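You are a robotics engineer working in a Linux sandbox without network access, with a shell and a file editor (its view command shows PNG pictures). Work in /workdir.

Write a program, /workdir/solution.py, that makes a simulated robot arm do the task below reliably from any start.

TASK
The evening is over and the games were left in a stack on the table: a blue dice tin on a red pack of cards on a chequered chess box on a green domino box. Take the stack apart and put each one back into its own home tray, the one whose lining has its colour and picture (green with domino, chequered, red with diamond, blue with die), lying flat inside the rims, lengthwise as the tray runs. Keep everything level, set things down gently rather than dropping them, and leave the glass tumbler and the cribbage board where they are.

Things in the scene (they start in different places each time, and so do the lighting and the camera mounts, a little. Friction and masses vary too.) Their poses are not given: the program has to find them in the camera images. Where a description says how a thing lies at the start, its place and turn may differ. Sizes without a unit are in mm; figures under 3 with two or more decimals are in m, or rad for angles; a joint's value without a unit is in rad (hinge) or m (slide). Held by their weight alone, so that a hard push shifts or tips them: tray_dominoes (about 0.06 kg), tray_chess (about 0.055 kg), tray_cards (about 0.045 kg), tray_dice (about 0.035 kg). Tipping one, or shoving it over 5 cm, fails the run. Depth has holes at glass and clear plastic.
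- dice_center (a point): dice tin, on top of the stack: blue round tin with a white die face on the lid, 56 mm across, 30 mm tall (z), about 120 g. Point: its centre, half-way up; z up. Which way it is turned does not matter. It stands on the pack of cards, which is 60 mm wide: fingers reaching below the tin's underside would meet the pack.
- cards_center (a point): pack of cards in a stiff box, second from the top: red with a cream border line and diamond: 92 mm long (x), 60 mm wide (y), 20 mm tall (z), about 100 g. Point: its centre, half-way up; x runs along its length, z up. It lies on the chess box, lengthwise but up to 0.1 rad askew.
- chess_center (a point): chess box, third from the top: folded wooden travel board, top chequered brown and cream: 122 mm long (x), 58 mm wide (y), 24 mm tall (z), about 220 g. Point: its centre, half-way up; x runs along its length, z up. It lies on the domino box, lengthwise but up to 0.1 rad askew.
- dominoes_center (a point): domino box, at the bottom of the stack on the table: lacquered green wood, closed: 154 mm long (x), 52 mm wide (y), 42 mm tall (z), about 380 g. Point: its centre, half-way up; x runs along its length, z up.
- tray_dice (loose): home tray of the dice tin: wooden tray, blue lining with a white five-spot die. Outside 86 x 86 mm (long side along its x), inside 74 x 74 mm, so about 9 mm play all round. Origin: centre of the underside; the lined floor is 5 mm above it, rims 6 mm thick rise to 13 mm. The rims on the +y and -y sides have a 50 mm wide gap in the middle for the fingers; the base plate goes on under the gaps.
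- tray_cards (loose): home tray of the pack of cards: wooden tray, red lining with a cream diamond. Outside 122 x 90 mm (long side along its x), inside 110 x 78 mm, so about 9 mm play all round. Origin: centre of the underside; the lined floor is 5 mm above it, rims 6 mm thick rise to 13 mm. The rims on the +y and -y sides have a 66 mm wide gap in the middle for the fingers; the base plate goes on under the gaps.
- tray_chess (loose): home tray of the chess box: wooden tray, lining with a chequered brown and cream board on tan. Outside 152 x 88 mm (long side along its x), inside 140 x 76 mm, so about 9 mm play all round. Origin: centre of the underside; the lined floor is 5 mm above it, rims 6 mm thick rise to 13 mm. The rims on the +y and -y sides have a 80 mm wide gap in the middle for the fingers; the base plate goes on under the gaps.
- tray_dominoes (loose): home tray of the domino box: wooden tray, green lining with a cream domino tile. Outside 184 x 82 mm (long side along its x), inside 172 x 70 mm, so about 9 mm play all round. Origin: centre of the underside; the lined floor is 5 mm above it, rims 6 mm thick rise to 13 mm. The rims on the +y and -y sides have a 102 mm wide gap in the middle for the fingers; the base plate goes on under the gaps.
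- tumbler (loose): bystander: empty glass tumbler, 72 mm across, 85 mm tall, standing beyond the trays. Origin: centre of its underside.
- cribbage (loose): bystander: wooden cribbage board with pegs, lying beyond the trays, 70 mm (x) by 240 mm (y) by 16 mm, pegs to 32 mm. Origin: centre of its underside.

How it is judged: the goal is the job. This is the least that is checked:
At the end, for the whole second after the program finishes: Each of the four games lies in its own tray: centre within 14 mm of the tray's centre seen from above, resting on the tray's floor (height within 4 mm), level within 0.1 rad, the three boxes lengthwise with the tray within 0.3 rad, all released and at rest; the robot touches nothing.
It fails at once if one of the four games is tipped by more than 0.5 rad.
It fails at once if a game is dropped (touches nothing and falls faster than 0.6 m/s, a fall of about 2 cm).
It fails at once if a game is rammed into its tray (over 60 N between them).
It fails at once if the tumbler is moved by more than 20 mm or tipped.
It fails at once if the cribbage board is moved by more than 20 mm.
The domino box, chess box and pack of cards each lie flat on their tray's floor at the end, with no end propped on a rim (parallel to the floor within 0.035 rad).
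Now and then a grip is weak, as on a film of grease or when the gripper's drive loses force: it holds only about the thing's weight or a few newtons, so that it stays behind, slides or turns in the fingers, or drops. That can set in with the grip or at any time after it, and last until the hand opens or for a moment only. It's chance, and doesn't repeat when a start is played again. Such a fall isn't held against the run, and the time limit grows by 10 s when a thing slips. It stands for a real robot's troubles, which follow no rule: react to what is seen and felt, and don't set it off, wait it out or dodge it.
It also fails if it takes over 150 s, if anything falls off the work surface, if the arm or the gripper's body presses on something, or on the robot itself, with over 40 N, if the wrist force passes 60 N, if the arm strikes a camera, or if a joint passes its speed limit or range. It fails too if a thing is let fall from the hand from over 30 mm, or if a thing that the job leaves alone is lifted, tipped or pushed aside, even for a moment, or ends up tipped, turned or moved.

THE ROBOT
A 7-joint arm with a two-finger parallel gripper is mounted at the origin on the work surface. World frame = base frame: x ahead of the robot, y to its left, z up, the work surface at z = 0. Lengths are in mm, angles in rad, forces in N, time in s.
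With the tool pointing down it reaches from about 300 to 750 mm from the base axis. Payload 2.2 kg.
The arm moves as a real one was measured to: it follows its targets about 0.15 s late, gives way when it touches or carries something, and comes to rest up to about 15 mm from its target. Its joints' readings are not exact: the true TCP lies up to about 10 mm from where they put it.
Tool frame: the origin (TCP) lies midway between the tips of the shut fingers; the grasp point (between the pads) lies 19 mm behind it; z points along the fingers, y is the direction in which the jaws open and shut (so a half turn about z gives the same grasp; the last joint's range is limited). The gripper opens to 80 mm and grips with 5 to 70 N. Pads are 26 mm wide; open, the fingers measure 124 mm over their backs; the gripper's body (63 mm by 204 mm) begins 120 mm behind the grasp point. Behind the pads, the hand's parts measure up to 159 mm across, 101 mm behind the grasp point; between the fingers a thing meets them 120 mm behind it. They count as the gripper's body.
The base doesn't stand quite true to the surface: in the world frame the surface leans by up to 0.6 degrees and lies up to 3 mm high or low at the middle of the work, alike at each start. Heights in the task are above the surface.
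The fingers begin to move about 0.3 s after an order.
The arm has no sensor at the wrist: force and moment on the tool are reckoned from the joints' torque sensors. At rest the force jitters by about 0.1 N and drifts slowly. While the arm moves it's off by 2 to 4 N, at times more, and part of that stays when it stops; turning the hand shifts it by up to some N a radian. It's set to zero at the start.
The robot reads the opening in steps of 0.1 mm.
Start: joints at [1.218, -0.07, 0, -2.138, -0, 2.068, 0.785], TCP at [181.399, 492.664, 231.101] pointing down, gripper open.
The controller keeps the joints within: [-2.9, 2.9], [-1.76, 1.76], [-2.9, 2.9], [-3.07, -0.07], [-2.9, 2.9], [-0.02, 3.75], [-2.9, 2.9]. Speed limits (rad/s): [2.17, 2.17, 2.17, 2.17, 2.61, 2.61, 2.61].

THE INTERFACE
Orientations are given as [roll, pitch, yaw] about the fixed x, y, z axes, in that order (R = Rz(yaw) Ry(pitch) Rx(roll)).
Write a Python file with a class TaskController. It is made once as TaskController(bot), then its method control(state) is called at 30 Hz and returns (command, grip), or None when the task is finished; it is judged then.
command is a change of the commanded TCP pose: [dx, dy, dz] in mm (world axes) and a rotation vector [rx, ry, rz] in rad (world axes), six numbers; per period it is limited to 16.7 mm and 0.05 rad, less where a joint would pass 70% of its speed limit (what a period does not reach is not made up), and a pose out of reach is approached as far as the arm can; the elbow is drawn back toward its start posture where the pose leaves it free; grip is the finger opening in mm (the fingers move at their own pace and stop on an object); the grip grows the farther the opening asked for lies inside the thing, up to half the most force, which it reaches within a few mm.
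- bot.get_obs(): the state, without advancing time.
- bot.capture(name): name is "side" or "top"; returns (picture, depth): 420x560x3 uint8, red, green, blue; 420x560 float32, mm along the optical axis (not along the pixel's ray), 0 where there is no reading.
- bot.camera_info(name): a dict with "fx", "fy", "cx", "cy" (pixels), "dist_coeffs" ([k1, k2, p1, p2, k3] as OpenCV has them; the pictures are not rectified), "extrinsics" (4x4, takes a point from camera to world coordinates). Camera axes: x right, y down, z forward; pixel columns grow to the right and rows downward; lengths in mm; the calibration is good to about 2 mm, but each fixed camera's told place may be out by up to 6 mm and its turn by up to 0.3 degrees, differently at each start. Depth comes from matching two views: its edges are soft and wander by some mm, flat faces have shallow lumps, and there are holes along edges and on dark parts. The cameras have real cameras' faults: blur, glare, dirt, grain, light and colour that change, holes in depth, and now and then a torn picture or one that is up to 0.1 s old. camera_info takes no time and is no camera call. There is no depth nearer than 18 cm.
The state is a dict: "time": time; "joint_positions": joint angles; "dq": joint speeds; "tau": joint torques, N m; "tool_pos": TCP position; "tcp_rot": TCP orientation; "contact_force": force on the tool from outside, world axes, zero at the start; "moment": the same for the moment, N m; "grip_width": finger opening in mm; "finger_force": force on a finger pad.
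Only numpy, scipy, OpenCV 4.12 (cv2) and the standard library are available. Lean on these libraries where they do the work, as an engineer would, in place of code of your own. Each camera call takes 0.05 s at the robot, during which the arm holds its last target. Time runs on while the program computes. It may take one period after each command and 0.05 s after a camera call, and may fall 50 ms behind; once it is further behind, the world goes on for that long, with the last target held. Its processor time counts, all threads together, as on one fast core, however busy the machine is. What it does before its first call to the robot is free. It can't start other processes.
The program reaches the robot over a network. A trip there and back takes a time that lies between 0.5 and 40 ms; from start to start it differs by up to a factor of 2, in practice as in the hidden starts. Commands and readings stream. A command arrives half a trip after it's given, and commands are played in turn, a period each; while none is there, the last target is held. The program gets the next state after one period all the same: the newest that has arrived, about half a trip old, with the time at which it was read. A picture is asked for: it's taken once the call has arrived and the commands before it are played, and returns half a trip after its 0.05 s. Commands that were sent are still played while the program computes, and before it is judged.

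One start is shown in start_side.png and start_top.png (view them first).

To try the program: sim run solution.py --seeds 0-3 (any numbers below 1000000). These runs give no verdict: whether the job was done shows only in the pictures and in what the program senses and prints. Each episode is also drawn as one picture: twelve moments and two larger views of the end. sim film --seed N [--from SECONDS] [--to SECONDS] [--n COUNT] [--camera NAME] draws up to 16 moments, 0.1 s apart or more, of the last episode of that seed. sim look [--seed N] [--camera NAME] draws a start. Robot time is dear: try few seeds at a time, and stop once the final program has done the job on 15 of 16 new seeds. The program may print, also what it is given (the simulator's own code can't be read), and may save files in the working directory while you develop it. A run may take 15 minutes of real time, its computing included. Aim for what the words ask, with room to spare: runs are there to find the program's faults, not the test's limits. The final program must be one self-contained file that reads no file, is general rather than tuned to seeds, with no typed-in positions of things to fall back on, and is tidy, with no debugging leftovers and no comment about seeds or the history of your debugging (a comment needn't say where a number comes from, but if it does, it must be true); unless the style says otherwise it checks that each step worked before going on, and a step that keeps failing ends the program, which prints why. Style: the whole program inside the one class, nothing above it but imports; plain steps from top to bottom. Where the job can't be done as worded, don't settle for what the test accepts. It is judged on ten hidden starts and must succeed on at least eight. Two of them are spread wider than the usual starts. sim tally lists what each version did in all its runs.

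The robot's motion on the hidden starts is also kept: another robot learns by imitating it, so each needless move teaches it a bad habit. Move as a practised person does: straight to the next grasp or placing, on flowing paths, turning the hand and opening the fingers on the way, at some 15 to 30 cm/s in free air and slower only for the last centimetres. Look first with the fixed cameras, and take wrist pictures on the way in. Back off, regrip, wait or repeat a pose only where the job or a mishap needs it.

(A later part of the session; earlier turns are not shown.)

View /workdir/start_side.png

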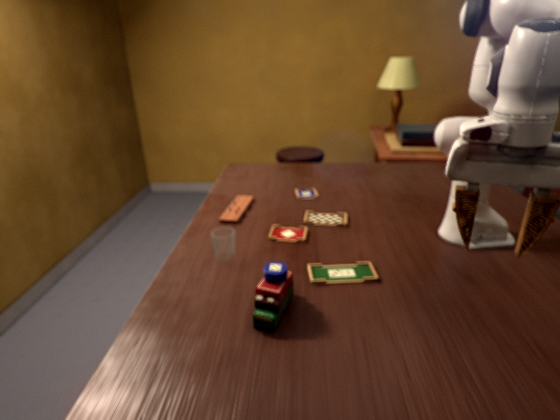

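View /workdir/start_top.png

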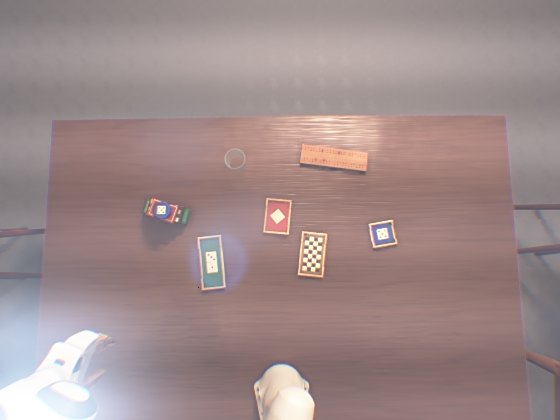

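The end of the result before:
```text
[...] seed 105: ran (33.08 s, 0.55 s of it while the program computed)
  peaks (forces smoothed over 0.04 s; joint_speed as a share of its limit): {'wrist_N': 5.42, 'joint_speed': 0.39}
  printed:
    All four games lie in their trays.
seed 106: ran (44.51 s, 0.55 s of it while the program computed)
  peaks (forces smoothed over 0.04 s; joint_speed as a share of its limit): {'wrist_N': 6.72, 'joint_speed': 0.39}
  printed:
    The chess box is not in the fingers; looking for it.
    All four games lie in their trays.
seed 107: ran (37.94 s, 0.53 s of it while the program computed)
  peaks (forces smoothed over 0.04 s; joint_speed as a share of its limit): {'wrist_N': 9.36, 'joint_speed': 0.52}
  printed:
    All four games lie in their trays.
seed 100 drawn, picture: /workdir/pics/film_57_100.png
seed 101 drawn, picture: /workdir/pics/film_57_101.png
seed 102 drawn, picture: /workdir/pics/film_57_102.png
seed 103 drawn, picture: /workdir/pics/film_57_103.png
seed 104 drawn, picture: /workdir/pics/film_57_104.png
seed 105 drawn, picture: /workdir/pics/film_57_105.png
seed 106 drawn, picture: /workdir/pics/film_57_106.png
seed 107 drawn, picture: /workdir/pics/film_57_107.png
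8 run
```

```bash
cd /workdir && sim run solution.py --seeds 108-115; sim tally | tail -3; ls pics | grep -E '_1(0|1)[0-9]\.png'
```

```text
seed 108: ran (35.24 s, 0.82 s of it while the program computed)
  peaks (forces smoothed over 0.04 s; joint_speed as a share of its limit): {'wrist_N': 5.96, 'joint_speed': 0.51}
  printed:
    All four games lie in their trays.
seed 109: ran (32.58 s, 0.48 s of it while the program computed)
  peaks (forces smoothed over 0.04 s; joint_speed as a share of its limit): {'wrist_N': 10.5, 'joint_speed': 0.39}
  printed:
    All four games lie in their trays.
seed 110: ran (33.96 s, 0.64 s of it while the program computed)
  peaks (forces smoothed over 0.04 s; joint_speed as a share of its limit): {'wrist_N': 6.47, 'joint_speed': 0.33}
  printed:
    All four games lie in their trays.
seed 111: ran (32.98 s, 0.47 s of it while the program computed)
  peaks (forces smoothed over 0.04 s; joint_speed as a share of its limit): {'wrist_N': 7.13, 'joint_speed': 0.5}
  printed:
    All four games lie in their trays.
seed 112: ran (39.13 s, 0.43 s of it while the program computed)
  peaks (forces smoothed over 0.04 s; joint_speed as a share of its limit): {'wrist_N': 6.52, 'joint_speed': 0.51}
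  printed:
    All four games lie in their trays.
seed 113: ran (32.39 s, 0.39 s of it while the program computed)
  peaks (forces smoothed over 0.04 s; joint_speed as a share of its limit): {'wrist_N': 5.77, 'joint_speed': 0.37}
  printed:
    All four games lie in their trays.
seed 114: ran (51.94 s, 0.78 s of it while the program computed)
  peaks (forces smoothed over 0.04 s; joint_speed as a share of its limit): {'wrist_N': 11.17, 'joint_speed': 0.51}
  printed:
    The dice tin is not in the fingers; looking for it.
    The dice tin is not in the fingers; looking for it.
    All four games lie in their trays.
seed 115: ran (36.85 s, 0.42 s of it while the program computed)
  peaks (forces smoothed over 0.04 s; joint_speed as a share of its limit): {'wrist_N': 6.07, 'joint_speed': 0.45}
  printed:
    All four games lie in their trays.
seed 108 drawn, picture: /workdir/pics/film_65_108.png
seed 109 drawn, picture: /workdir/pics/film_65_109.png
seed 110 drawn, picture: /workdir/pics/film_65_110.png
seed 111 drawn, picture: /workdir/pics/film_65_111.png
seed 112 drawn, picture: /workdir/pics/film_65_112.png
seed 113 drawn, picture: /workdir/pics/film_65_113.png
seed 114 drawn, picture: /workdir/pics/film_65_114.png
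seed 115 drawn, picture: /workdir/pics/film_65_115.png
8 run
version 9, dev.py: 4 runs, on seeds 16-19; peak wrist force 11 N, highest fall 54 mm, largest shift of a thing to be left alone 0 mm
version 10, dev.py: 4 runs, on seeds 20-23; peak wrist force 10 N, highest fall 0 mm, largest shift of a thing to be left alone 0 mm
version 11, solution.py as it stands: 16 runs, on seeds 100-115; peak wrist force 11 N, highest fall 24 mm, largest shift of a thing to be left alone 0 mm
film_57_100.png
film_57_101.png
film_57_102.png
film_57_103.png
film_57_104.png
film_57_105.png
film_57_106.png
film_57_107.png
film_65_108.png
film_65_109.png
film_65_110.png
film_65_111.png
film_65_112.png
film_65_113.png
film_65_114.png
film_65_115.png
```

```bash
cd /workdir && python3 - <<'E'
import cv2,glob,numpy as np
fs=sorted(glob.glob('pics/film_*_1[01][0-9].png'),key=lambda f:f[-7:])
T=[]
for f in fs:
    im=cv2.imread(f); t=im[675+120:675+340,70:540]; t=cv2.resize(t,None,fx=1.8,fy=1.8,interpolation=cv2.INTER_CUBIC)
    cv2.putText(t,f[-7:-4],(5,25),0,.9,(0,255,255),2); T.append(t)
for k in range(2):
    u=T[8*k:8*k+8]; cv2.imwrite('d/end%d.png'%k,np.vstack([np.hstack(u[i:i+2]) for i in range(0,8,2)]))
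E
sim film --seed 114 --from 4 --to 26 --n 16
```

View /workdir/d/end0.png

View /workdir/d/end1.png

```text
picture: /workdir/pics/part_1_114.png
```

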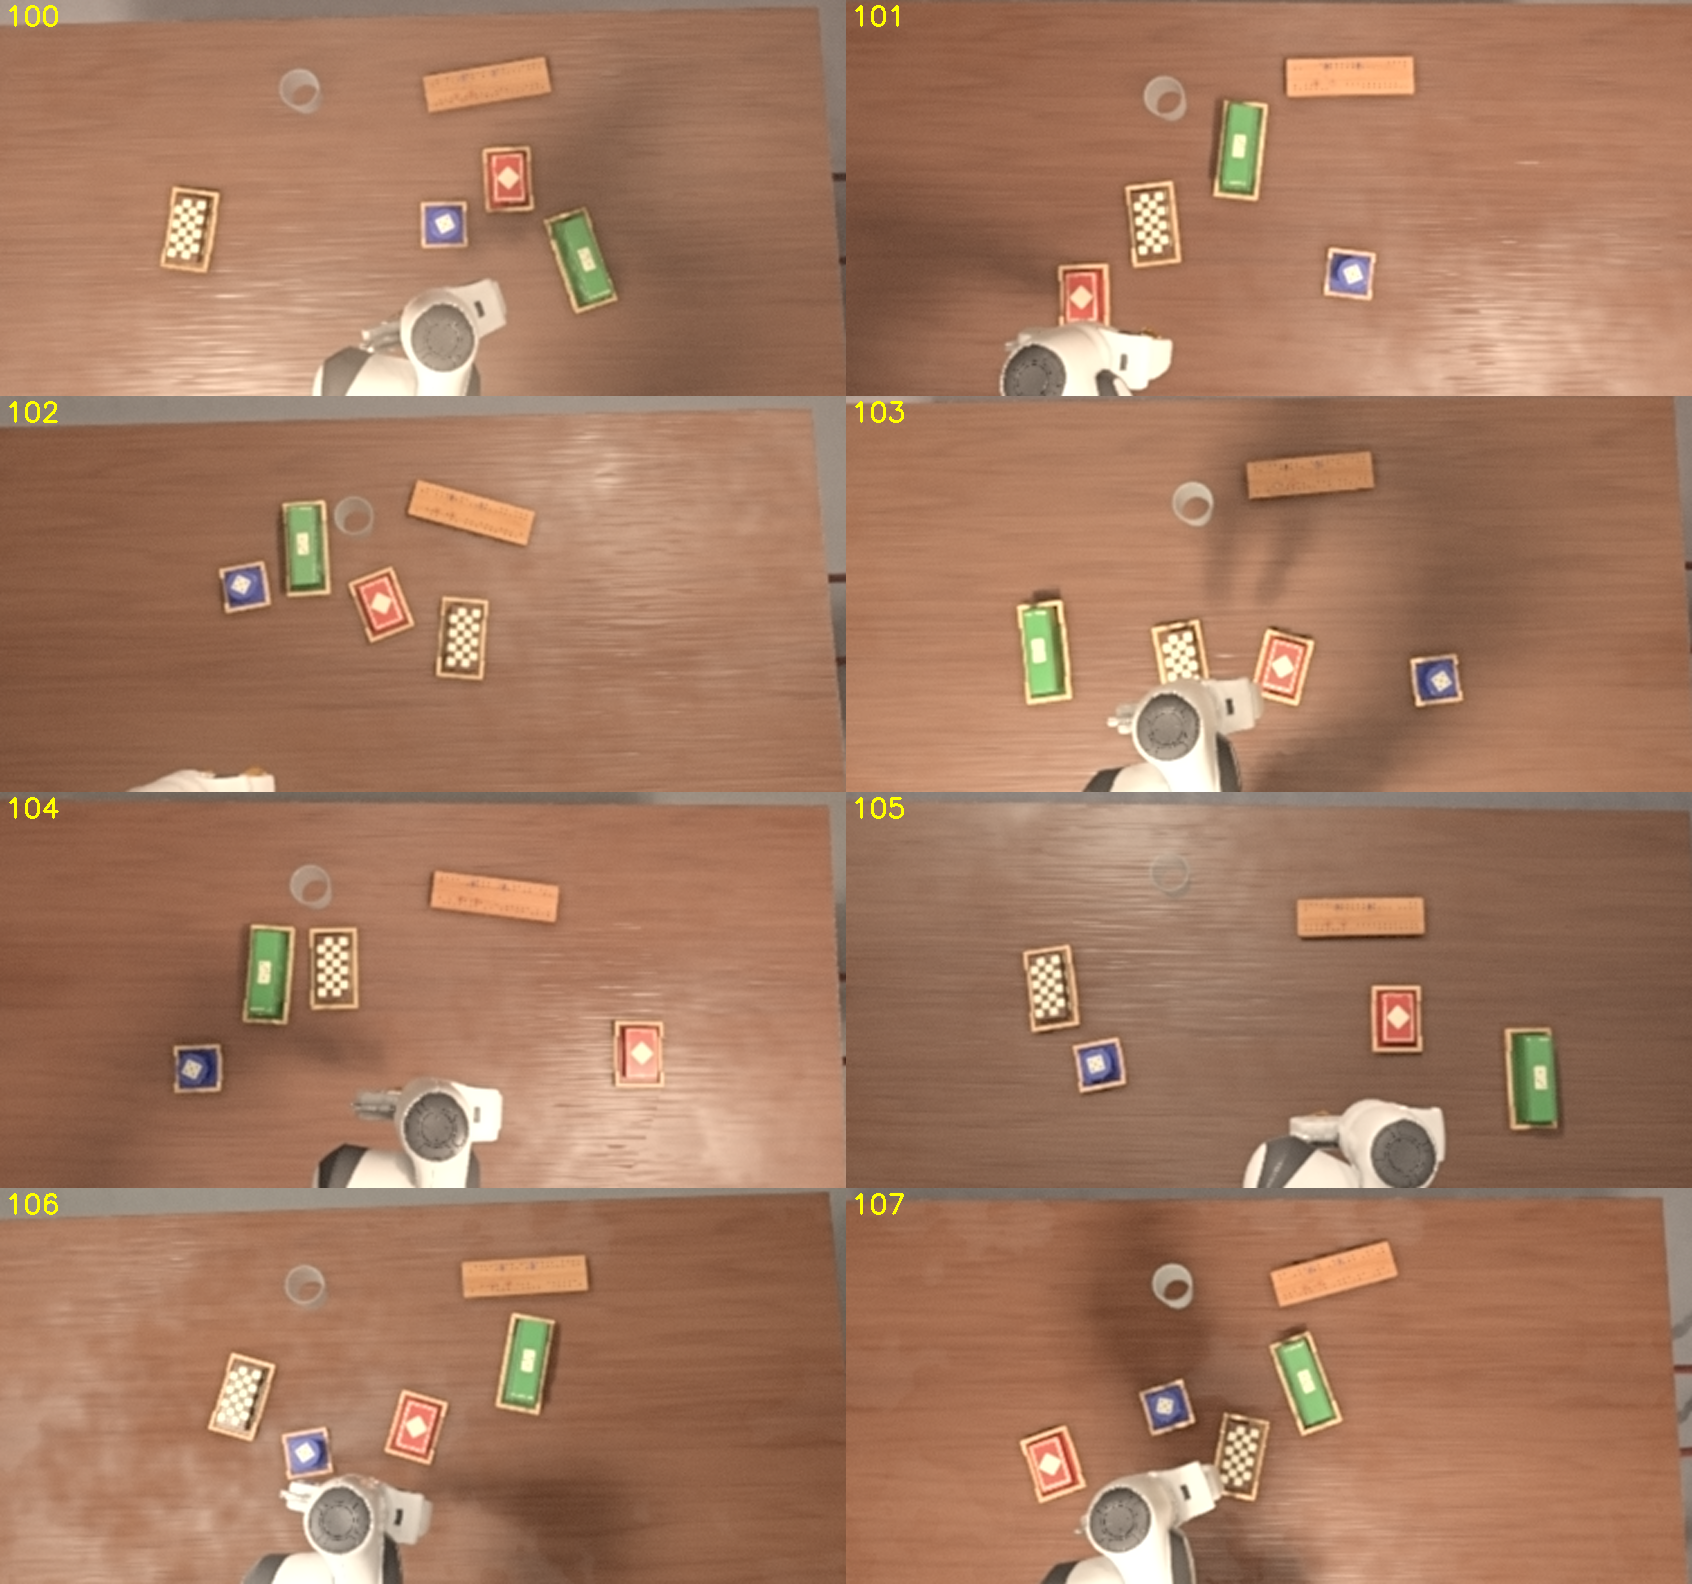

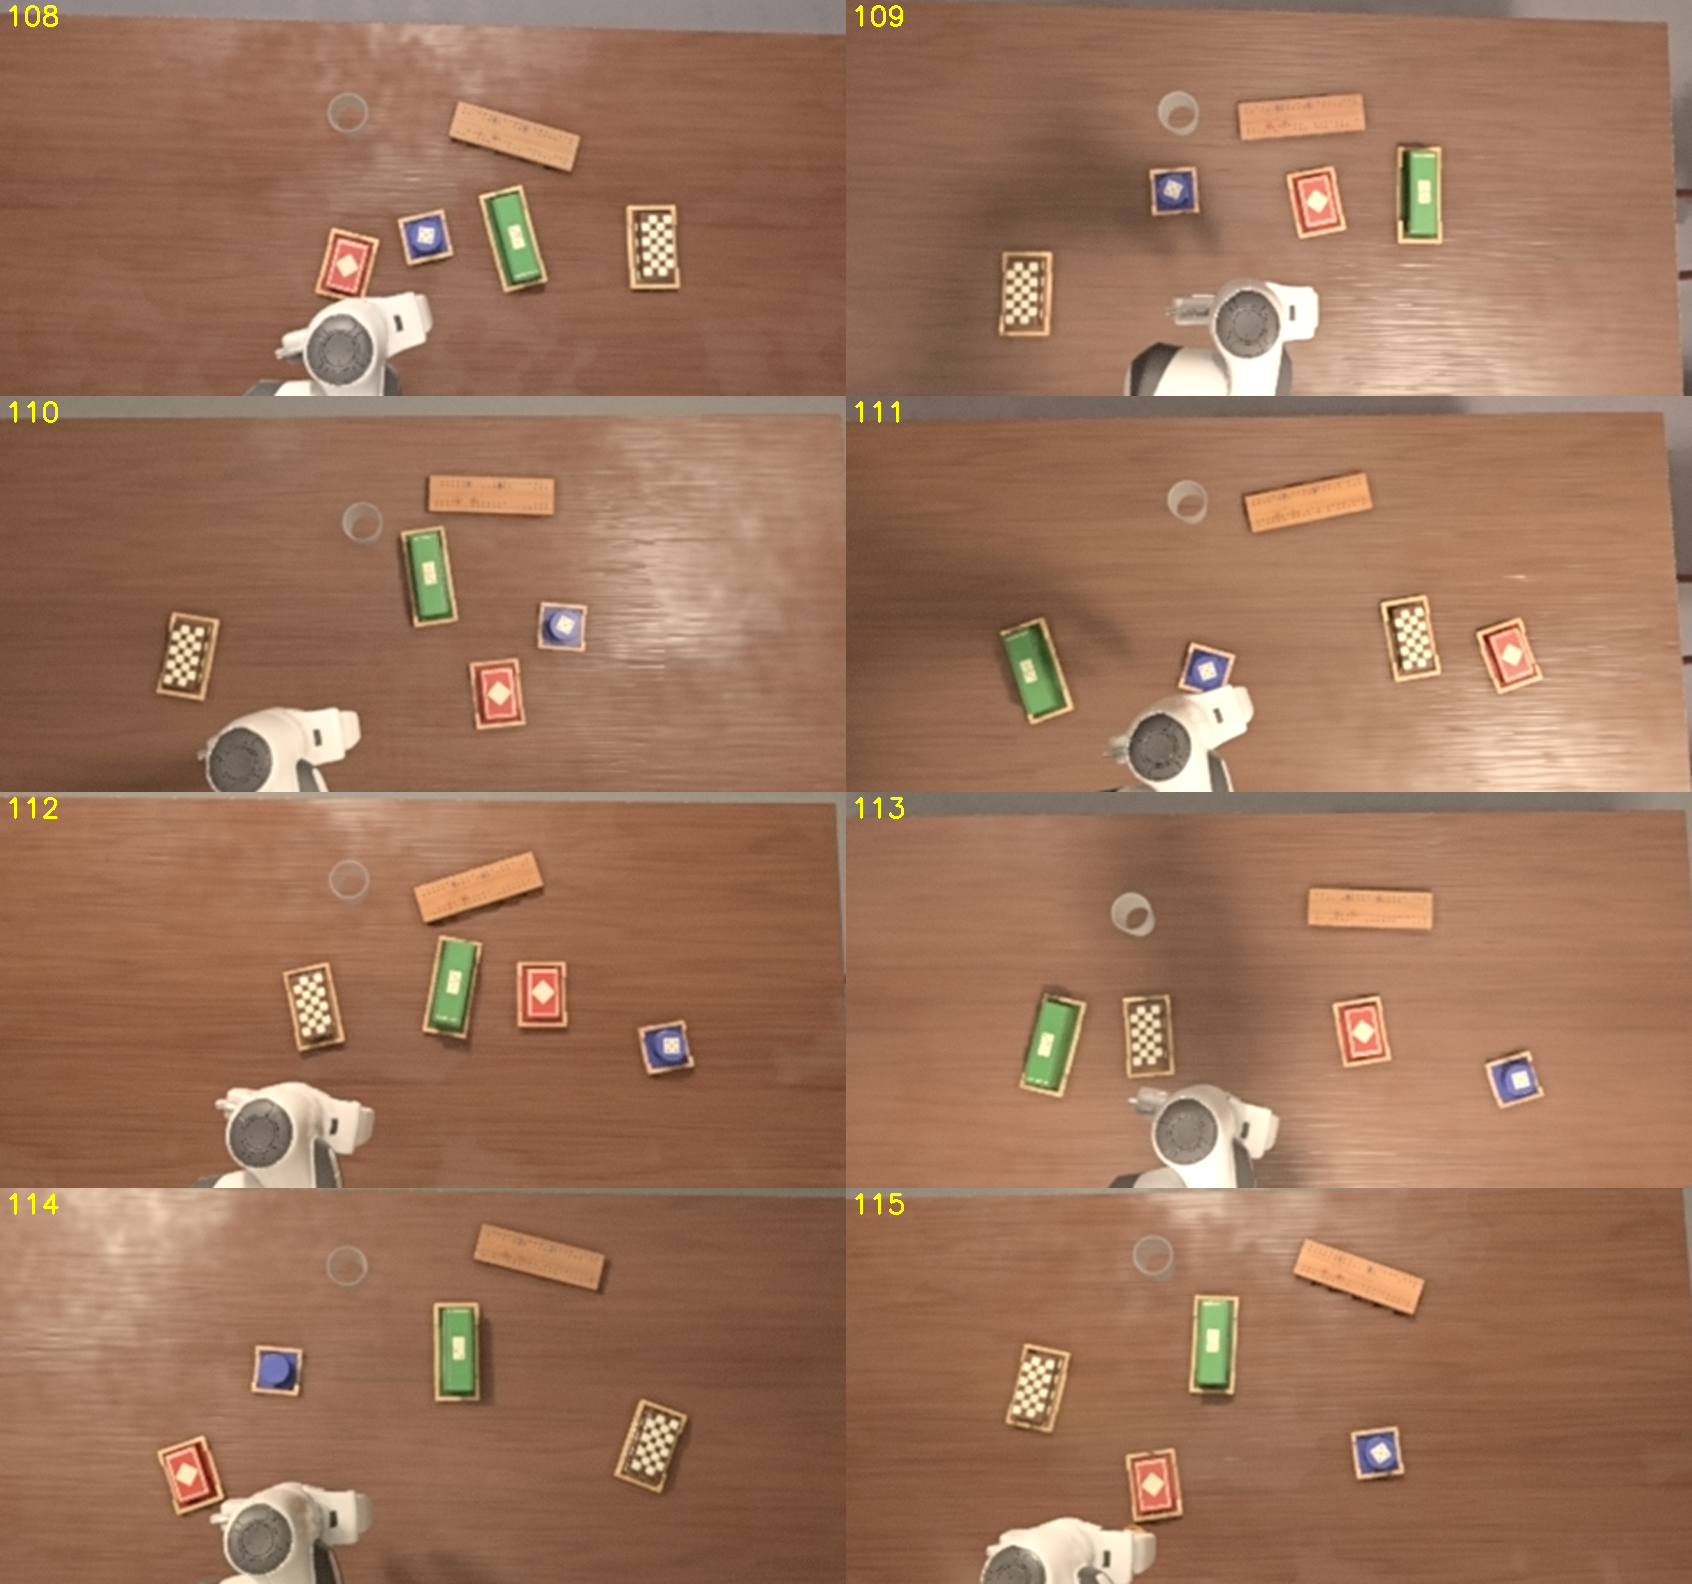

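View /workdir/pics/part_1_114.png

```bash
cd /workdir && sim film --seed 114 --from 5 --to 8 --n 16; sim film --seed 114 --from 5 --to 20 --n 16 --camera top
```

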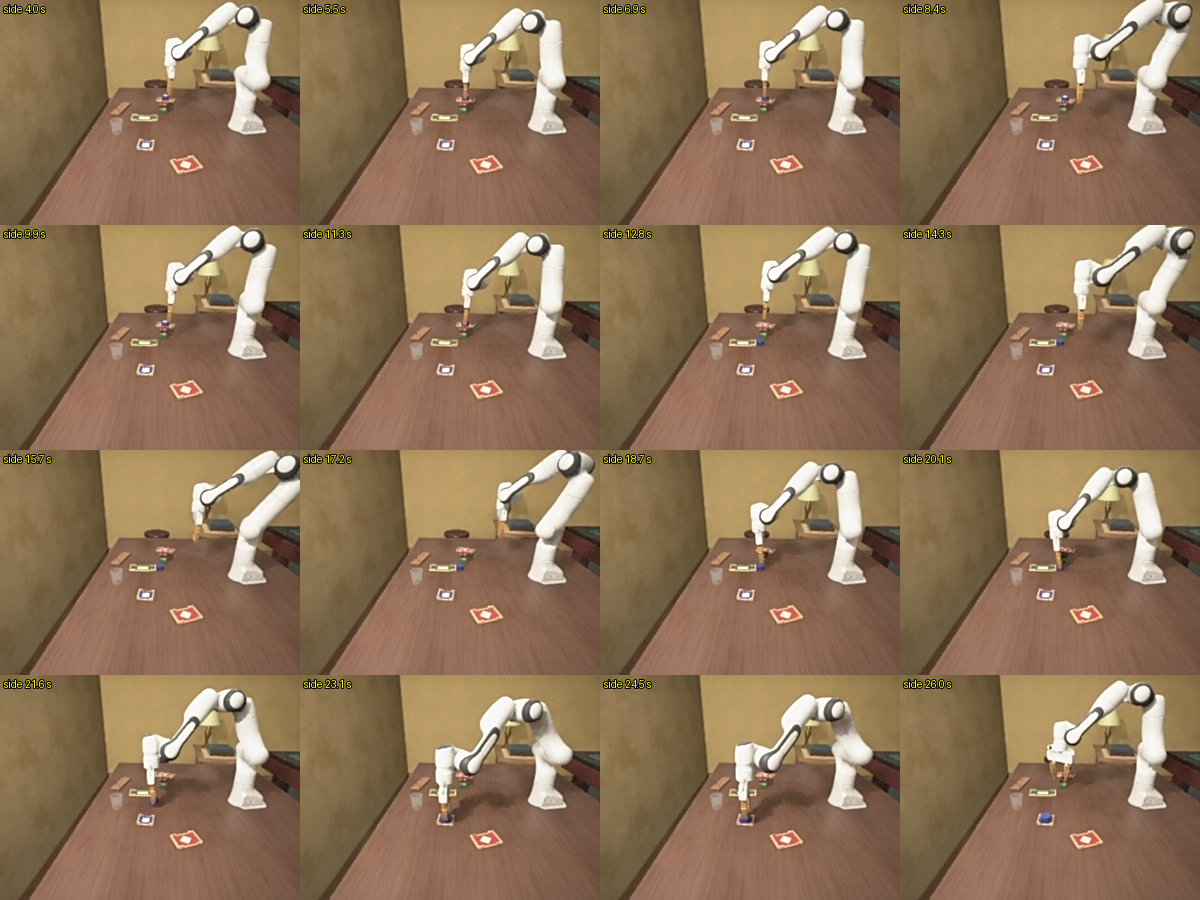

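```text
picture: /workdir/pics/part_2_114.png
picture: /workdir/pics/part_3_114.png
```

```bash
cd /workdir && sim film --seed 114 --from 11.3 --to 12.8 --n 16 && python3 - <<'E'
import cv2,glob,os,numpy as np
f=max(glob.glob('pics/part_*_114.png'),key=os.path.getmtime); im=cv2.imread(f); print(f,im.shape)
T=[cv2.resize(im[r*225+70:r*225+135,c*300+130:c*300+200],None,fx=5,fy=5,interpolation=cv2.INTER_CUBIC) for r in range(4) for c in range(4)]
cv2.imwrite('d/z.png',np.vstack([np.hstack(T[i:i+4]) for i in range(0,16,4)]))
E
```

View /workdir/d/z.png

```text
picture: /workdir/pics/part_4_114.png
pics/part_4_114.png (900, 1200, 3)
```

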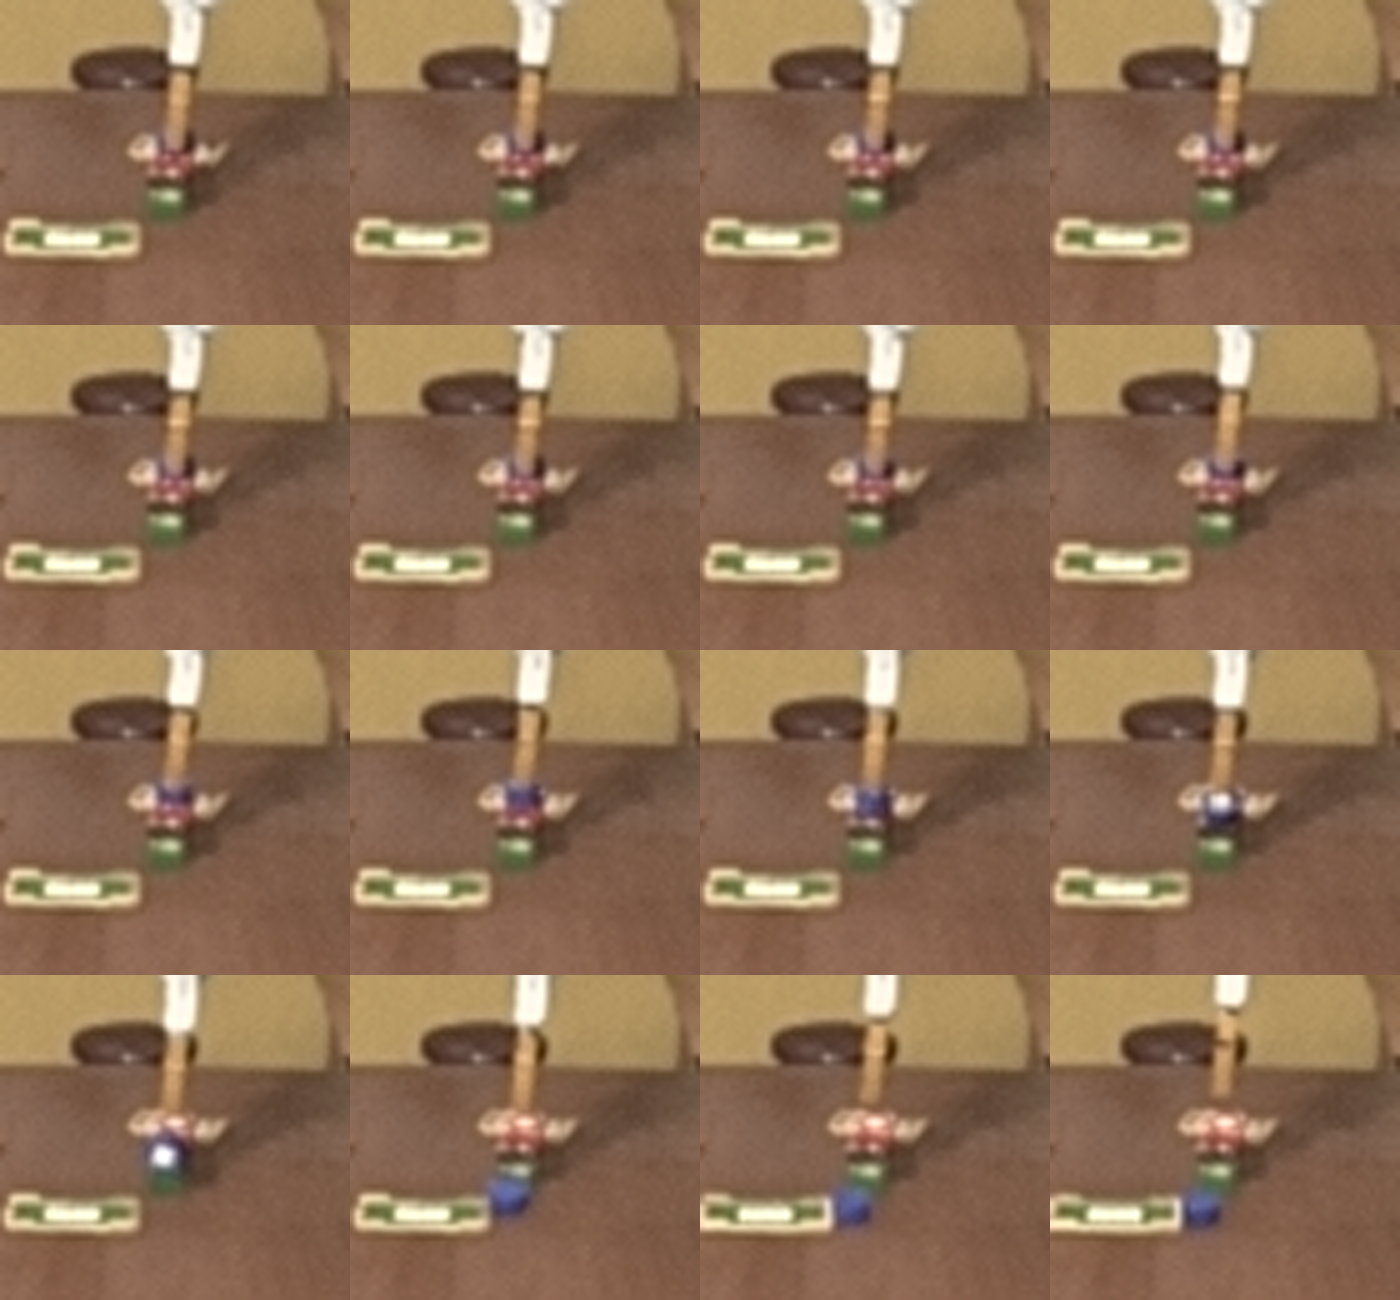

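```bash
cd /workdir && cat > sl.py <<'E'
import pickle,glob,os,numpy as np
np.set_printoptions(precision=1,suppress=True,linewidth=200)
for f in sorted(glob.glob('d/r*.pkl'),key=os.path.getmtime):
    L=pickle.load(open(f,'rb'))['log']
    if not L: continue
    w=np.array([l[0]['grip_width'] for l in L]); F=np.array([l[0]['finger_force'] for l in L]); g=np.array([l[5] for l in L]); ph=[l[1] for l in L]
    i=1
    while i<len(L):
        if F[i]<28 and F[i-1]>=28 and g[i]<50 and (g[max(i-16,0):i+1]<50).sum()>10 and ph[i] in('travel','line_up','set_down'):
            j=i
            while j>0 and ph[j]!='wait_for_fingers': j-=1
            print(f,'t',round(L[i][0]['time'],1),'grip',g[i],'since pick',i-j)
            ks=range(max(j,i-24),min(i+14,len(L)),2)
            print('  F ',F[list(ks)]); print('  w ',w[list(ks)])
            print('  dz',np.array([L[k][3][2]-L[j][3][2] for k in ks])); print('  dx',np.array([np.linalg.norm(L[k][3][:2]-L[j][3][:2]) for k in ks]))
            print('  fz',np.array([L[k][0]['contact_force'][2]-L[j][0]['contact_force'][2] for k in ks]))
            i+=30
        i+=1
E
python3 sl.py
```

```text
d/r17206.pkl t 13.0 grip 48.0 since pick 3
  F  [34.3 34.3 12.1  9.5 35.1 35.  35.  35.  35. ]
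  w  [58.8 58.8 58.8 59.1 57.6 57.6 57.6 57.6 57.6]
  dz [ 0.   1.5  1.5  1.6  2.5  4.6  8.7 15.2 23.4]
  dx [ 0.   0.2  0.2  0.3  1.   2.4  4.5  7.7 11.4]
  fz [ 0.   0.5  0.8 -0.2 -4.4 -4.6 -5.2 -5.  -4.9]
d/r20436.pkl t 19.4 grip 46.0 since pick 5
  F  [35.  35.  35.3 12.5 11.7 11.7 11.7 11.7  1.2  0. ]
  w  [55.8 55.8 55.3 56.7 56.7 56.7 56.3 55.6 52.  47.5]
  dz [ 0.  -0.2 -0.2 -0.1  0.1  1.2  4.5  9.7 15.2 19.9]
  dx [0.  0.2 0.2 0.3 0.3 0.4 0.6 0.8 0.7 3.9]
  fz [ 0.   0.6 -0.7 -3.  -3.6 -4.1 -3.7 -4.4 -2.3 -2.7]
d/r20435.pkl t 30.2 grip 40.0 since pick 4
  F  [34.9 34.9 27.7 16.8 16.3 16.3 16.3 16.3 16.2]
  w  [50.1 50.1 50.1 50.9 50.9 50.9 50.7 49.9 47.9]
  dz [ 0.  -0.1 -0.1 -0.   0.4  2.5  7.5 15.4 25. ]
  dx [0.  0.1 0.1 0.1 0.3 0.4 0.5 1.  1.3]
  fz [ 0.   0.2  0.4 -0.1 -1.  -2.4 -1.8 -1.3 -0.9]
d/r20437.pkl t 10.7 grip 48.0 since pick 4
  F  [35.  35.  23.3 19.1 18.9 18.9 18.9 18.9 18.9]
  w  [57.8 57.8 57.7 58.1 58.1 58.  58.  58.  58. ]
  dz [ 0.  -0.2 -0.2 -0.2 -0.1  0.8  3.8  8.8 14. ]
  dx [0.  0.1 0.1 0.1 0.1 0.5 0.7 0.4 1.6]
  fz [ 0.   0.5  0.4  0.4 -1.5 -2.2 -3.7 -2.9 -2.3]
d/r20437.pkl t 28.3 grip 48.0 since pick 11
  F  [35.  35.  35.  35.  35.  35.   9.7 35.  35.  35.  35.  35.  35. ]
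  w  [57.5 57.5 57.5 57.5 57.5 57.5 59.1 56.8 56.8 56.8 56.8 56.8 56.8]
  dz [ 0.   0.1  0.   0.   0.1  1.1  4.4 10.4 17.7 23.9 27.4 27.9 26.7]
  dx [0.  0.3 0.3 0.2 0.1 0.4 0.9 1.  1.1 1.6 3.1 5.7 8.2]
  fz [ 0.   0.1  0.   0.  -0.8 -2.5 -2.1 -2.2 -1.4 -0.1 -0.3  0.1 -0.4]
d/r27502.pkl t 8.0 grip 44.0 since pick 29
  F  [35.  35.  35.  35.  35.  35.  35.  35.  35.  35.  35.  35.  14.5 35.  35.  35.  35.  35.  35. ]
  w  [53.2 53.2 53.2 53.2 53.2 53.2 53.2 53.2 53.2 53.2 53.2 53.2 53.4 51.9 51.8 51.8 51.8 51.8 51.8]
  dz [ 0.   0.1  0.8  3.1  7.6 12.9 17.3 19.6 19.4 17.9 16.5 16.2 16.4 16.8 16.7 16.2 15.1 13.6 11.7]
  dx [  0.1   0.5   1.    1.4   1.9   2.5   4.1   7.7  13.8  22.5  34.1  48.   64.2  82.1 101.1 120.5 140.  159.6 179.2]
  fz [-1.3 -2.1 -3.2 -3.8 -3.3 -2.7 -2.2 -2.3 -1.7 -1.8 -4.1 -2.  -2.7 -1.4 -1.1 -1.2 -2.3 -2.7 -1.8]
d/r30545.pkl t 14.3 grip 48.0 since pick 45
  F  [34.9 34.9 34.9 34.9 34.9 34.9 34.9 34.9 34.9 34.9 34.9 34.9 14.5 10.9 35.  35.  35.  35.  35. ]
  w  [57.7 57.7 57.7 57.7 57.7 57.7 57.7 57.7 57.7 57.7 57.7 57.7 58.  58.  55.1 55.1 55.1 55.1 55.1]
  dz [ 19.9  19.3  18.9  19.2  19.8  20.3  20.4  19.5  16.7  12.1   6.3  -0.3  -7.1 -13.9 -20.4 -26.  -30.6 -33.7 -36.5]
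  dx [ 17.3  28.4  41.2  55.6  71.9  89.6 107.7 125.4 142.7 159.9 177.2 194.3 210.4 224.7 236.5 245.8 252.3 256.3 259.7]
  fz [-2.5 -3.9 -3.9 -3.  -3.7 -2.3 -3.8 -1.9 -2.8 -2.3 -3.  -2.6 -3.5 -2.9 -2.6 -2.9 -2.7 -3.5 -2. ]
d/r30545.pkl t 20.2 grip 46.0 since pick 4
  F  [35.  35.  26.1 12.3 11.8 11.7 11.7 11.7  0.3]
  w  [55.1 55.1 55.4 56.6 56.7 56.6 56.3 55.4 51.2]
  dz [ 0.  -0.  -0.   0.1  0.2  1.3  4.5  9.6 15.1]
  dx [0.  0.  0.  0.1 0.2 0.3 0.6 1.4 2.9]
  fz [ 0.  -0.1  0.1 -0.6 -1.6 -2.2 -2.4 -1.5 -0.3]
d/r31000.pkl t 11.0 grip 48.0 since pick 19
  F  [34.9 34.9 34.9 34.9 34.9 34.9 34.9 34.9 34.9 34.9  9.5 35.1 35.  35.  35.  35.  35. ]
  w  [57.7 57.7 57.7 57.7 57.7 57.7 57.7 57.7 57.7 57.7 58.7 56.4 56.3 56.3 56.3 56.3 56.3]
  dz [ 0.  -0.  -0.  -0.   0.1  0.8  3.6  8.4 13.5 17.3 18.8 18.5 17.7 17.3 17.5 17.8 18. ]
  dx [  0.    0.    0.    0.    0.    0.6   0.8   0.3   1.3   5.6  13.   23.3  35.6  50.1  66.6  84.7 103.5]
  fz [ 0.   0.7  1.1  1.3 -0.9 -2.3 -1.6 -0.3 -0.3  0.6 -0.4 -1.4 -1.9 -3.  -0.6 -2.7 -0.8]
d/r31000.pkl t 20.6 grip 46.0 since pick 4
  F  [35.  35.  14.5  7.6  7.3  7.3  7.3  7.3  6. ]
  w  [55.2 55.2 56.4 57.2 57.2 57.2 57.  56.2 53.8]
  dz [ 0.   0.  -0.   0.1  0.6  2.2  5.9 11.  16. ]
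  dx [0.  0.1 0.2 0.5 1.  1.1 1.3 1.9 2.8]
  fz [ 0.   0.  -1.1 -2.9 -3.4 -5.  -4.8 -4.8 -3.6]
d/r7815.pkl t 13.9 grip 48.0 since pick 23
  F  [34.9 34.9 34.9 34.9 34.9 34.9 34.9 34.9 34.9 34.9 34.9 34.9  9.8 35.4 35.  35.  35.  35.  35. ]
  w  [57.7 57.7 57.7 57.7 57.7 57.7 57.7 57.7 57.7 57.7 57.7 57.7 58.7 56.3 55.8 55.8 55.8 55.8 55.8]
  dz [ 0.  -0.  -0.   0.   0.1  0.7  3.3  8.  13.4 17.9 20.4 20.9 20.6 20.3 20.  19.1 17.5 15.2 12.4]
  dx [  0.    0.    0.    0.1   0.3   0.6   1.    0.3   1.2   4.4  10.5  19.7  31.9  46.5  62.6  79.7  97.3 114.8 132.4]
  fz [ 0.  -0.2 -0.3 -0.4 -1.1 -1.7 -2.2 -0.7 -1.3 -0.6  0.5  0.4 -0.1 -0.9 -0.3 -0.6 -0.9  0.2 -0.8]
d/r14107.pkl t 7.3 grip 44.0 since pick 36
  F  [35.  35.  35.  35.  35.  35.  35.  35.  35.  35.  35.  35.  17.1  0.   0.   0.   0.   0.   0. ]
  w  [53.  53.  53.  53.  53.  53.  53.  53.  53.  53.  53.  53.  53.5 57.6 59.3 59.9 60.  60.  60. ]
  dz [  5.6  10.4  15.3  18.8  20.2  19.6  18.9  18.8  19.1  19.4  19.1  17.5  14.4  10.4   5.7   0.   -6.5 -11.7 -11.8]
  dx [  1.8   2.2   3.4   7.2  14.   24.2  36.1  50.   65.9  83.5 102.  120.6 138.9 156.9 174.7 192.7 209.8 219.3 217.6]
  fz [-3.7 -2.7 -1.9 -1.7 -2.1 -2.3 -3.1 -2.2 -2.5 -2.3 -2.3 -1.2 -1.5 -1.3 -1.4 -2.4 -2.6 -2.4 -2. ]
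d/r14108.pkl t 12.2 grip 48.0 since pick 11
  F  [34.9 34.9 34.9 34.9 34.9 34.9  1.3  0.   0.   0.   0.   0.   0. ]
  w  [57.8 57.8 57.8 57.8 57.8 57.8 60.1 63.  63.8 63.9 64.  64.  64. ]
  dz [ 0.   0.   0.  -0.   0.2  0.9  3.8  9.1 14.8 19.1 21.  21.1 21.8]
  dx [ 0.   0.   0.1  0.2  0.4  0.6  0.7  0.5  2.   5.7 11.3 14.4 12.7]
  fz [ 0.   0.5  0.8  1.1 -0.9 -1.9 -1.4 -1.  -0.3 -0.7 -0.4 -0.7 -1.7]
d/r14108.pkl t 26.2 grip 46.0 since pick 39
  F  [35.  35.  35.  35.  35.  35.  35.  35.  35.  35.  35.  35.  23.5 35.  35.  35.  35.  35.  35. ]
  w  [55.8 55.8 55.8 55.8 55.8 55.8 55.8 55.8 55.8 55.8 55.8 55.8 55.6 54.4 54.4 54.4 54.4 54.4 54.4]
  dz [ 10.4  15.5  18.9  19.9  19.7  19.7  20.1  20.7  21.2  21.2  20.1  17.3  12.8   7.5   1.8  -3.2  -7.2  -9.5 -10.9]
  dx [  2.8   5.3  10.3  18.4  29.2  41.8  56.5  73.   90.5 108.4 125.7 141.9 156.2 167.9 177.7 185.1 190.1 193.1 194.3]
  fz [-6.1 -5.2 -3.9 -5.1 -5.9 -5.2 -5.7 -5.6 -4.7 -4.3 -4.1 -3.7 -4.2 -6.1 -6.6 -4.8 -6.1 -5.4 -3.8]
d/r14108.pkl t 31.7 grip 40.0 since pick 11
  F  [35.  35.  35.  35.  35.  35.   0.8  0.4  0.2  0.   0.   0.   0. ]
  w  [49.8 49.8 49.8 49.8 49.8 49.8 52.  55.1 55.8 55.9 55.9 55.9 55.9]
  dz [ 0.  -0.  -0.   0.   0.2  1.3  4.8 12.  21.1 29.4 34.2 34.3 33.4]
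  dx [0.  0.  0.  0.2 0.2 0.4 0.6 1.2 2.  2.4 3.  3.4 3. ]
  fz [ 0.   0.8  1.3 -0.3 -3.3 -4.8 -4.2 -2.  -0.7  0.6  1.8 -0.9 -1.3]
d/r14106.pkl t 5.3 grip 44.0 since pick 4
  F  [35.  35.  26.1  4.6  3.8  3.8  3.8  3.8 35.1]
  w  [53.2 53.2 52.5 54.8 54.9 54.8 54.7 54.3 49.8]
  dz [ 0.  -0.  -0.   0.1  0.6  2.   5.4 10.5 15.5]
  dx [0.  0.1 0.1 0.2 0.6 1.  1.4 1.7 3.3]
  fz [ 0.   0.1 -0.4 -2.3 -2.5 -2.8 -3.6 -3.5 -2.8]
d/r14106.pkl t 6.8 grip 44.0 since pick 51
  F  [35.  35.  35.  35.  35.  35.  35.  35.  35.  35.  35.  35.  26.6  2.1  0.   0.   0.   0.   0. ]
  w  [49.6 49.6 49.6 49.6 49.6 49.6 49.6 49.6 49.6 49.6 49.6 49.6 50.1 54.6 58.6 59.6 60.  60.  60. ]
  dz [ 18.3  18.7  18.6  17.6  15.7  13.2  10.2   6.4   1.7  -3.7  -9.1 -14.5 -19.9 -25.3 -30.3 -34.6 -38.5 -41.8 -42.5]
  dx [ 57.8  75.   93.3 112.  130.3 148.4 166.2 184.1 202.3 220.4 238.6 256.7 275.  293.2 311.2 328.7 343.9 352.3 351.4]
  fz [-4.  -3.8 -3.6 -3.  -3.5 -3.  -3.1 -3.2 -3.4 -4.6 -4.  -3.3 -3.5 -2.9 -1.6 -2.3 -3.1 -3.4 -3.9]
d/r14106.pkl t 26.9 grip 46.0 since pick 11
  F  [35.  35.  35.  35.  35.  35.   3.9  0.   0.   0.   0.   0.   0. ]
  w  [55.3 55.3 55.3 55.3 55.3 55.3 57.6 60.9 61.7 62.  62.  62.  62. ]
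  dz [ 0.   0.  -0.  -0.   0.1  0.7  3.2  8.2 14.3 19.5 22.  22.  22.2]
  dx [ 0.   0.   0.   0.   0.   0.3  0.5  0.4  1.   2.8  7.3 10.3  9.7]
  fz [ 0.  -0.   0.1  0.1 -1.4 -1.8 -1.4  0.4  0.9  1.1  2.3  1.1  0.5]
d/r14106.pkl t 40.5 grip 40.0 since pick 11
  F  [35.  35.  35.  35.  35.  35.   0.3  0.   0.1  0.   0.   0.   0. ]
  w  [49.9 49.9 49.9 49.9 49.9 49.9 52.2 55.1 55.8 55.9 55.9 55.9 55.9]
  dz [ 0.  -0.  -0.1  0.1  0.3  1.4  5.2 14.  25.9 37.8 46.  47.  44.8]
  dx [0.  0.  0.  0.1 0.2 0.6 1.  1.1 2.  3.7 7.6 9.4 9.3]
  fz [ 0.   1.3  0.7 -2.6 -6.  -7.6 -5.9 -4.5 -2.8 -0.9  0.3 -0.9 -3.5]
d/r14106.pkl t 46.1 grip 40.0 since pick 3
  F  [34.6 34.6 11.4  8.7  8.6  8.5  8.5  8.5  1.1]
  w  [50.5 50.5 51.4 51.5 51.5 51.4 51.3 50.8 47. ]
  dz [ 0.  -0.   0.1  0.1  0.7  3.3  8.8 17.4 27.4]
  dx [0.  0.  0.2 0.2 0.3 0.1 0.3 0.9 1.4]
  fz [ 0.  -0.  -1.3 -1.4 -2.2 -3.5 -3.7 -3.1 -1.8]
d/r14109.pkl t 9.9 grip 44.0 since pick 93
  F  [35.  35.  35.  35.  35.  35.  35.  35.  35.  35.  35.  35.  26.2  0.   0.   0.   0.   0.   0. ]
  w  [53.2 53.2 53.2 53.2 53.2 53.2 53.2 53.2 53.2 53.2 53.2 53.2 53.3 57.2 59.3 59.9 60.  60.  60. ]
  dz [-14.5 -17.  -19.7 -22.7 -26.  -29.3 -32.  -34.2 -36.4 -38.6 -40.7 -42.8 -44.7 -46.4 -47.3 -47.9 -48.7 -50.4 -51.9]
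  dx [431.6 449.4 467.1 484.9 502.8 520.6 538.5 556.3 574.3 592.2 610.1 628.3 646.7 664.6 681.9 697.9 711.7 719.7 718.5]
  fz [-2.7 -3.  -3.1 -2.1 -3.9 -3.3 -2.9 -1.5 -2.1 -2.7 -3.3 -1.3 -2.8 -1.4 -2.1 -1.2 -1.5 -1.2 -2.6]
d/r14109.pkl t 26.2 grip 48.0 since pick 39
  F  [34.9 34.9 34.9 34.9 34.9 34.9 34.9 34.9 34.9 34.9 34.9 34.9 24.3  0.   0.   0.   0.   0.   0. ]
  w  [57.7 57.7 57.7 57.7 57.7 57.7 57.7 57.7 57.7 57.7 57.7 57.7 58.  61.6 63.4 63.9 64.  64.  64. ]
  dz [11.2 16.3 19.3 19.8 18.6 17.4 16.8 16.8 16.7 16.4 15.7 14.5 13.  11.   9.2  7.2  5.   3.8  5.9]
  dx [  1.5   2.5   6.1  12.8  21.8  33.4  47.4  63.5  81.   99.3 117.8 136.2 154.6 173.1 191.6 210.1 228.1 239.4 239.2]
  fz [-3.7 -2.1 -2.  -3.5 -2.3 -3.1 -3.8 -3.3 -2.9 -2.9 -3.  -2.3 -2.9 -3.  -2.7 -1.8 -1.6 -3.6 -3.8]
d/r14109.pkl t 56.1 grip 40.0 since pick 51
  F  [34.9 34.9 34.9 34.9 34.9 34.9 34.9 34.9 34.9 34.9 34.9 34.9 25.1  0.   0.   0.   0.   0.   0. ]
  w  [50.1 50.1 50.1 50.1 50.1 50.1 50.1 50.1 50.1 50.1 50.1 50.1 50.4 53.9 55.4 55.8 55.9 55.9 55.9]
  dz [47.5 45.9 45.4 45.9 47.1 48.1 48.8 49.  48.9 48.8 48.7 48.7 48.3 47.5 47.3 46.7 45.2 42.8 41.9]
  dx [ 30.9  45.2  61.3  78.7  96.8 115.  133.1 151.2 169.4 187.7 206.  224.4 242.7 260.3 276.3 290.3 301.6 307.7 307.4]
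  fz [-4.6 -5.3 -5.6 -5.7 -5.2 -4.1 -3.6 -4.5 -3.9 -4.3 -3.2 -4.7 -5.  -1.  -0.4 -1.2 -0.8 -1.3 -1.5]
d/r21587.pkl t 5.9 grip 44.0 since pick 34
  F  [35.  35.  35.  35.  35.  35.  35.  35.  35.  35.  35.  35.  20.6 16.1 15.8 15.8 15.8 15.8 15.8]
  w  [53.2 53.2 53.2 53.2 53.2 53.2 53.2 53.2 53.2 53.2 53.2 53.2 52.8 53.2 53.2 53.2 53.2 53.2 53.2]
  dz [ 1.2  4.3  9.4 14.6 18.3 19.6 19.  18.  17.5 17.5 17.6 17.4 16.9 15.9 14.4 12.6 10.4  7.9  5.2]
  dx [  1.1   1.5   1.3   0.7   4.9  12.4  23.   35.2  49.1  64.8  81.9  99.9 118.1 136.2 154.2 172.2 190.4 208.7 227. ]
  fz [-5.2 -5.5 -4.3 -4.8 -4.1 -2.8 -4.9 -4.8 -5.3 -4.9 -5.1 -5.6 -4.8 -4.2 -5.1 -4.6 -4.4 -4.4 -5.4]
d/r21587.pkl t 14.5 grip 48.0 since pick 24
  F  [35.  35.  35.  35.  35.  35.  35.  35.  35.  35.  35.  35.  12.4 35.  35.  35.  35.  35.  35. ]
  w  [56.8 56.8 57.  56.8 56.8 56.8 56.8 56.8 56.8 56.8 56.8 56.8 58.3 56.6 56.6 56.6 56.6 56.6 56.6]
  dz [ 0.  -0.  -0.1 -0.   0.1  0.8  3.6  8.4 13.6 17.6 19.5 19.5 18.8 18.8 19.  19.5 20.3 20.7 20.4]
  dx [  0.    0.    0.    0.1   0.3   0.2   0.3   0.8   2.6   6.6  13.6  23.6  36.6  51.9  68.6  86.3 104.4 122.5 140.4]
  fz [ 0.   1.   1.8  1.  -1.2 -2.2 -2.2 -1.6 -1.7 -1.6 -1.2 -1.6 -1.9 -1.8 -1.7 -2.4 -1.  -0.5 -1.3]
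d/r21590.pkl t 27.0 grip 40.0 since pick 5
  F  [35.  35.  28.2 17.9 17.4 17.3 17.3 17.3 17.2  0. ]
  w  [49.9 49.9 49.9 50.7 50.7 50.5 50.3 49.5 46.6 41.6]
  dz [ 0.  -0.  -0.   0.1  0.4  1.8  6.  12.7 20.6 28.1]
  dx [0.  0.  0.  0.1 0.3 0.2 0.2 0.5 0.9 1.2]
  fz [ 0.   0.7 -0.7 -3.9 -4.8 -5.8 -6.6 -5.5 -5.6 -4.1]
```

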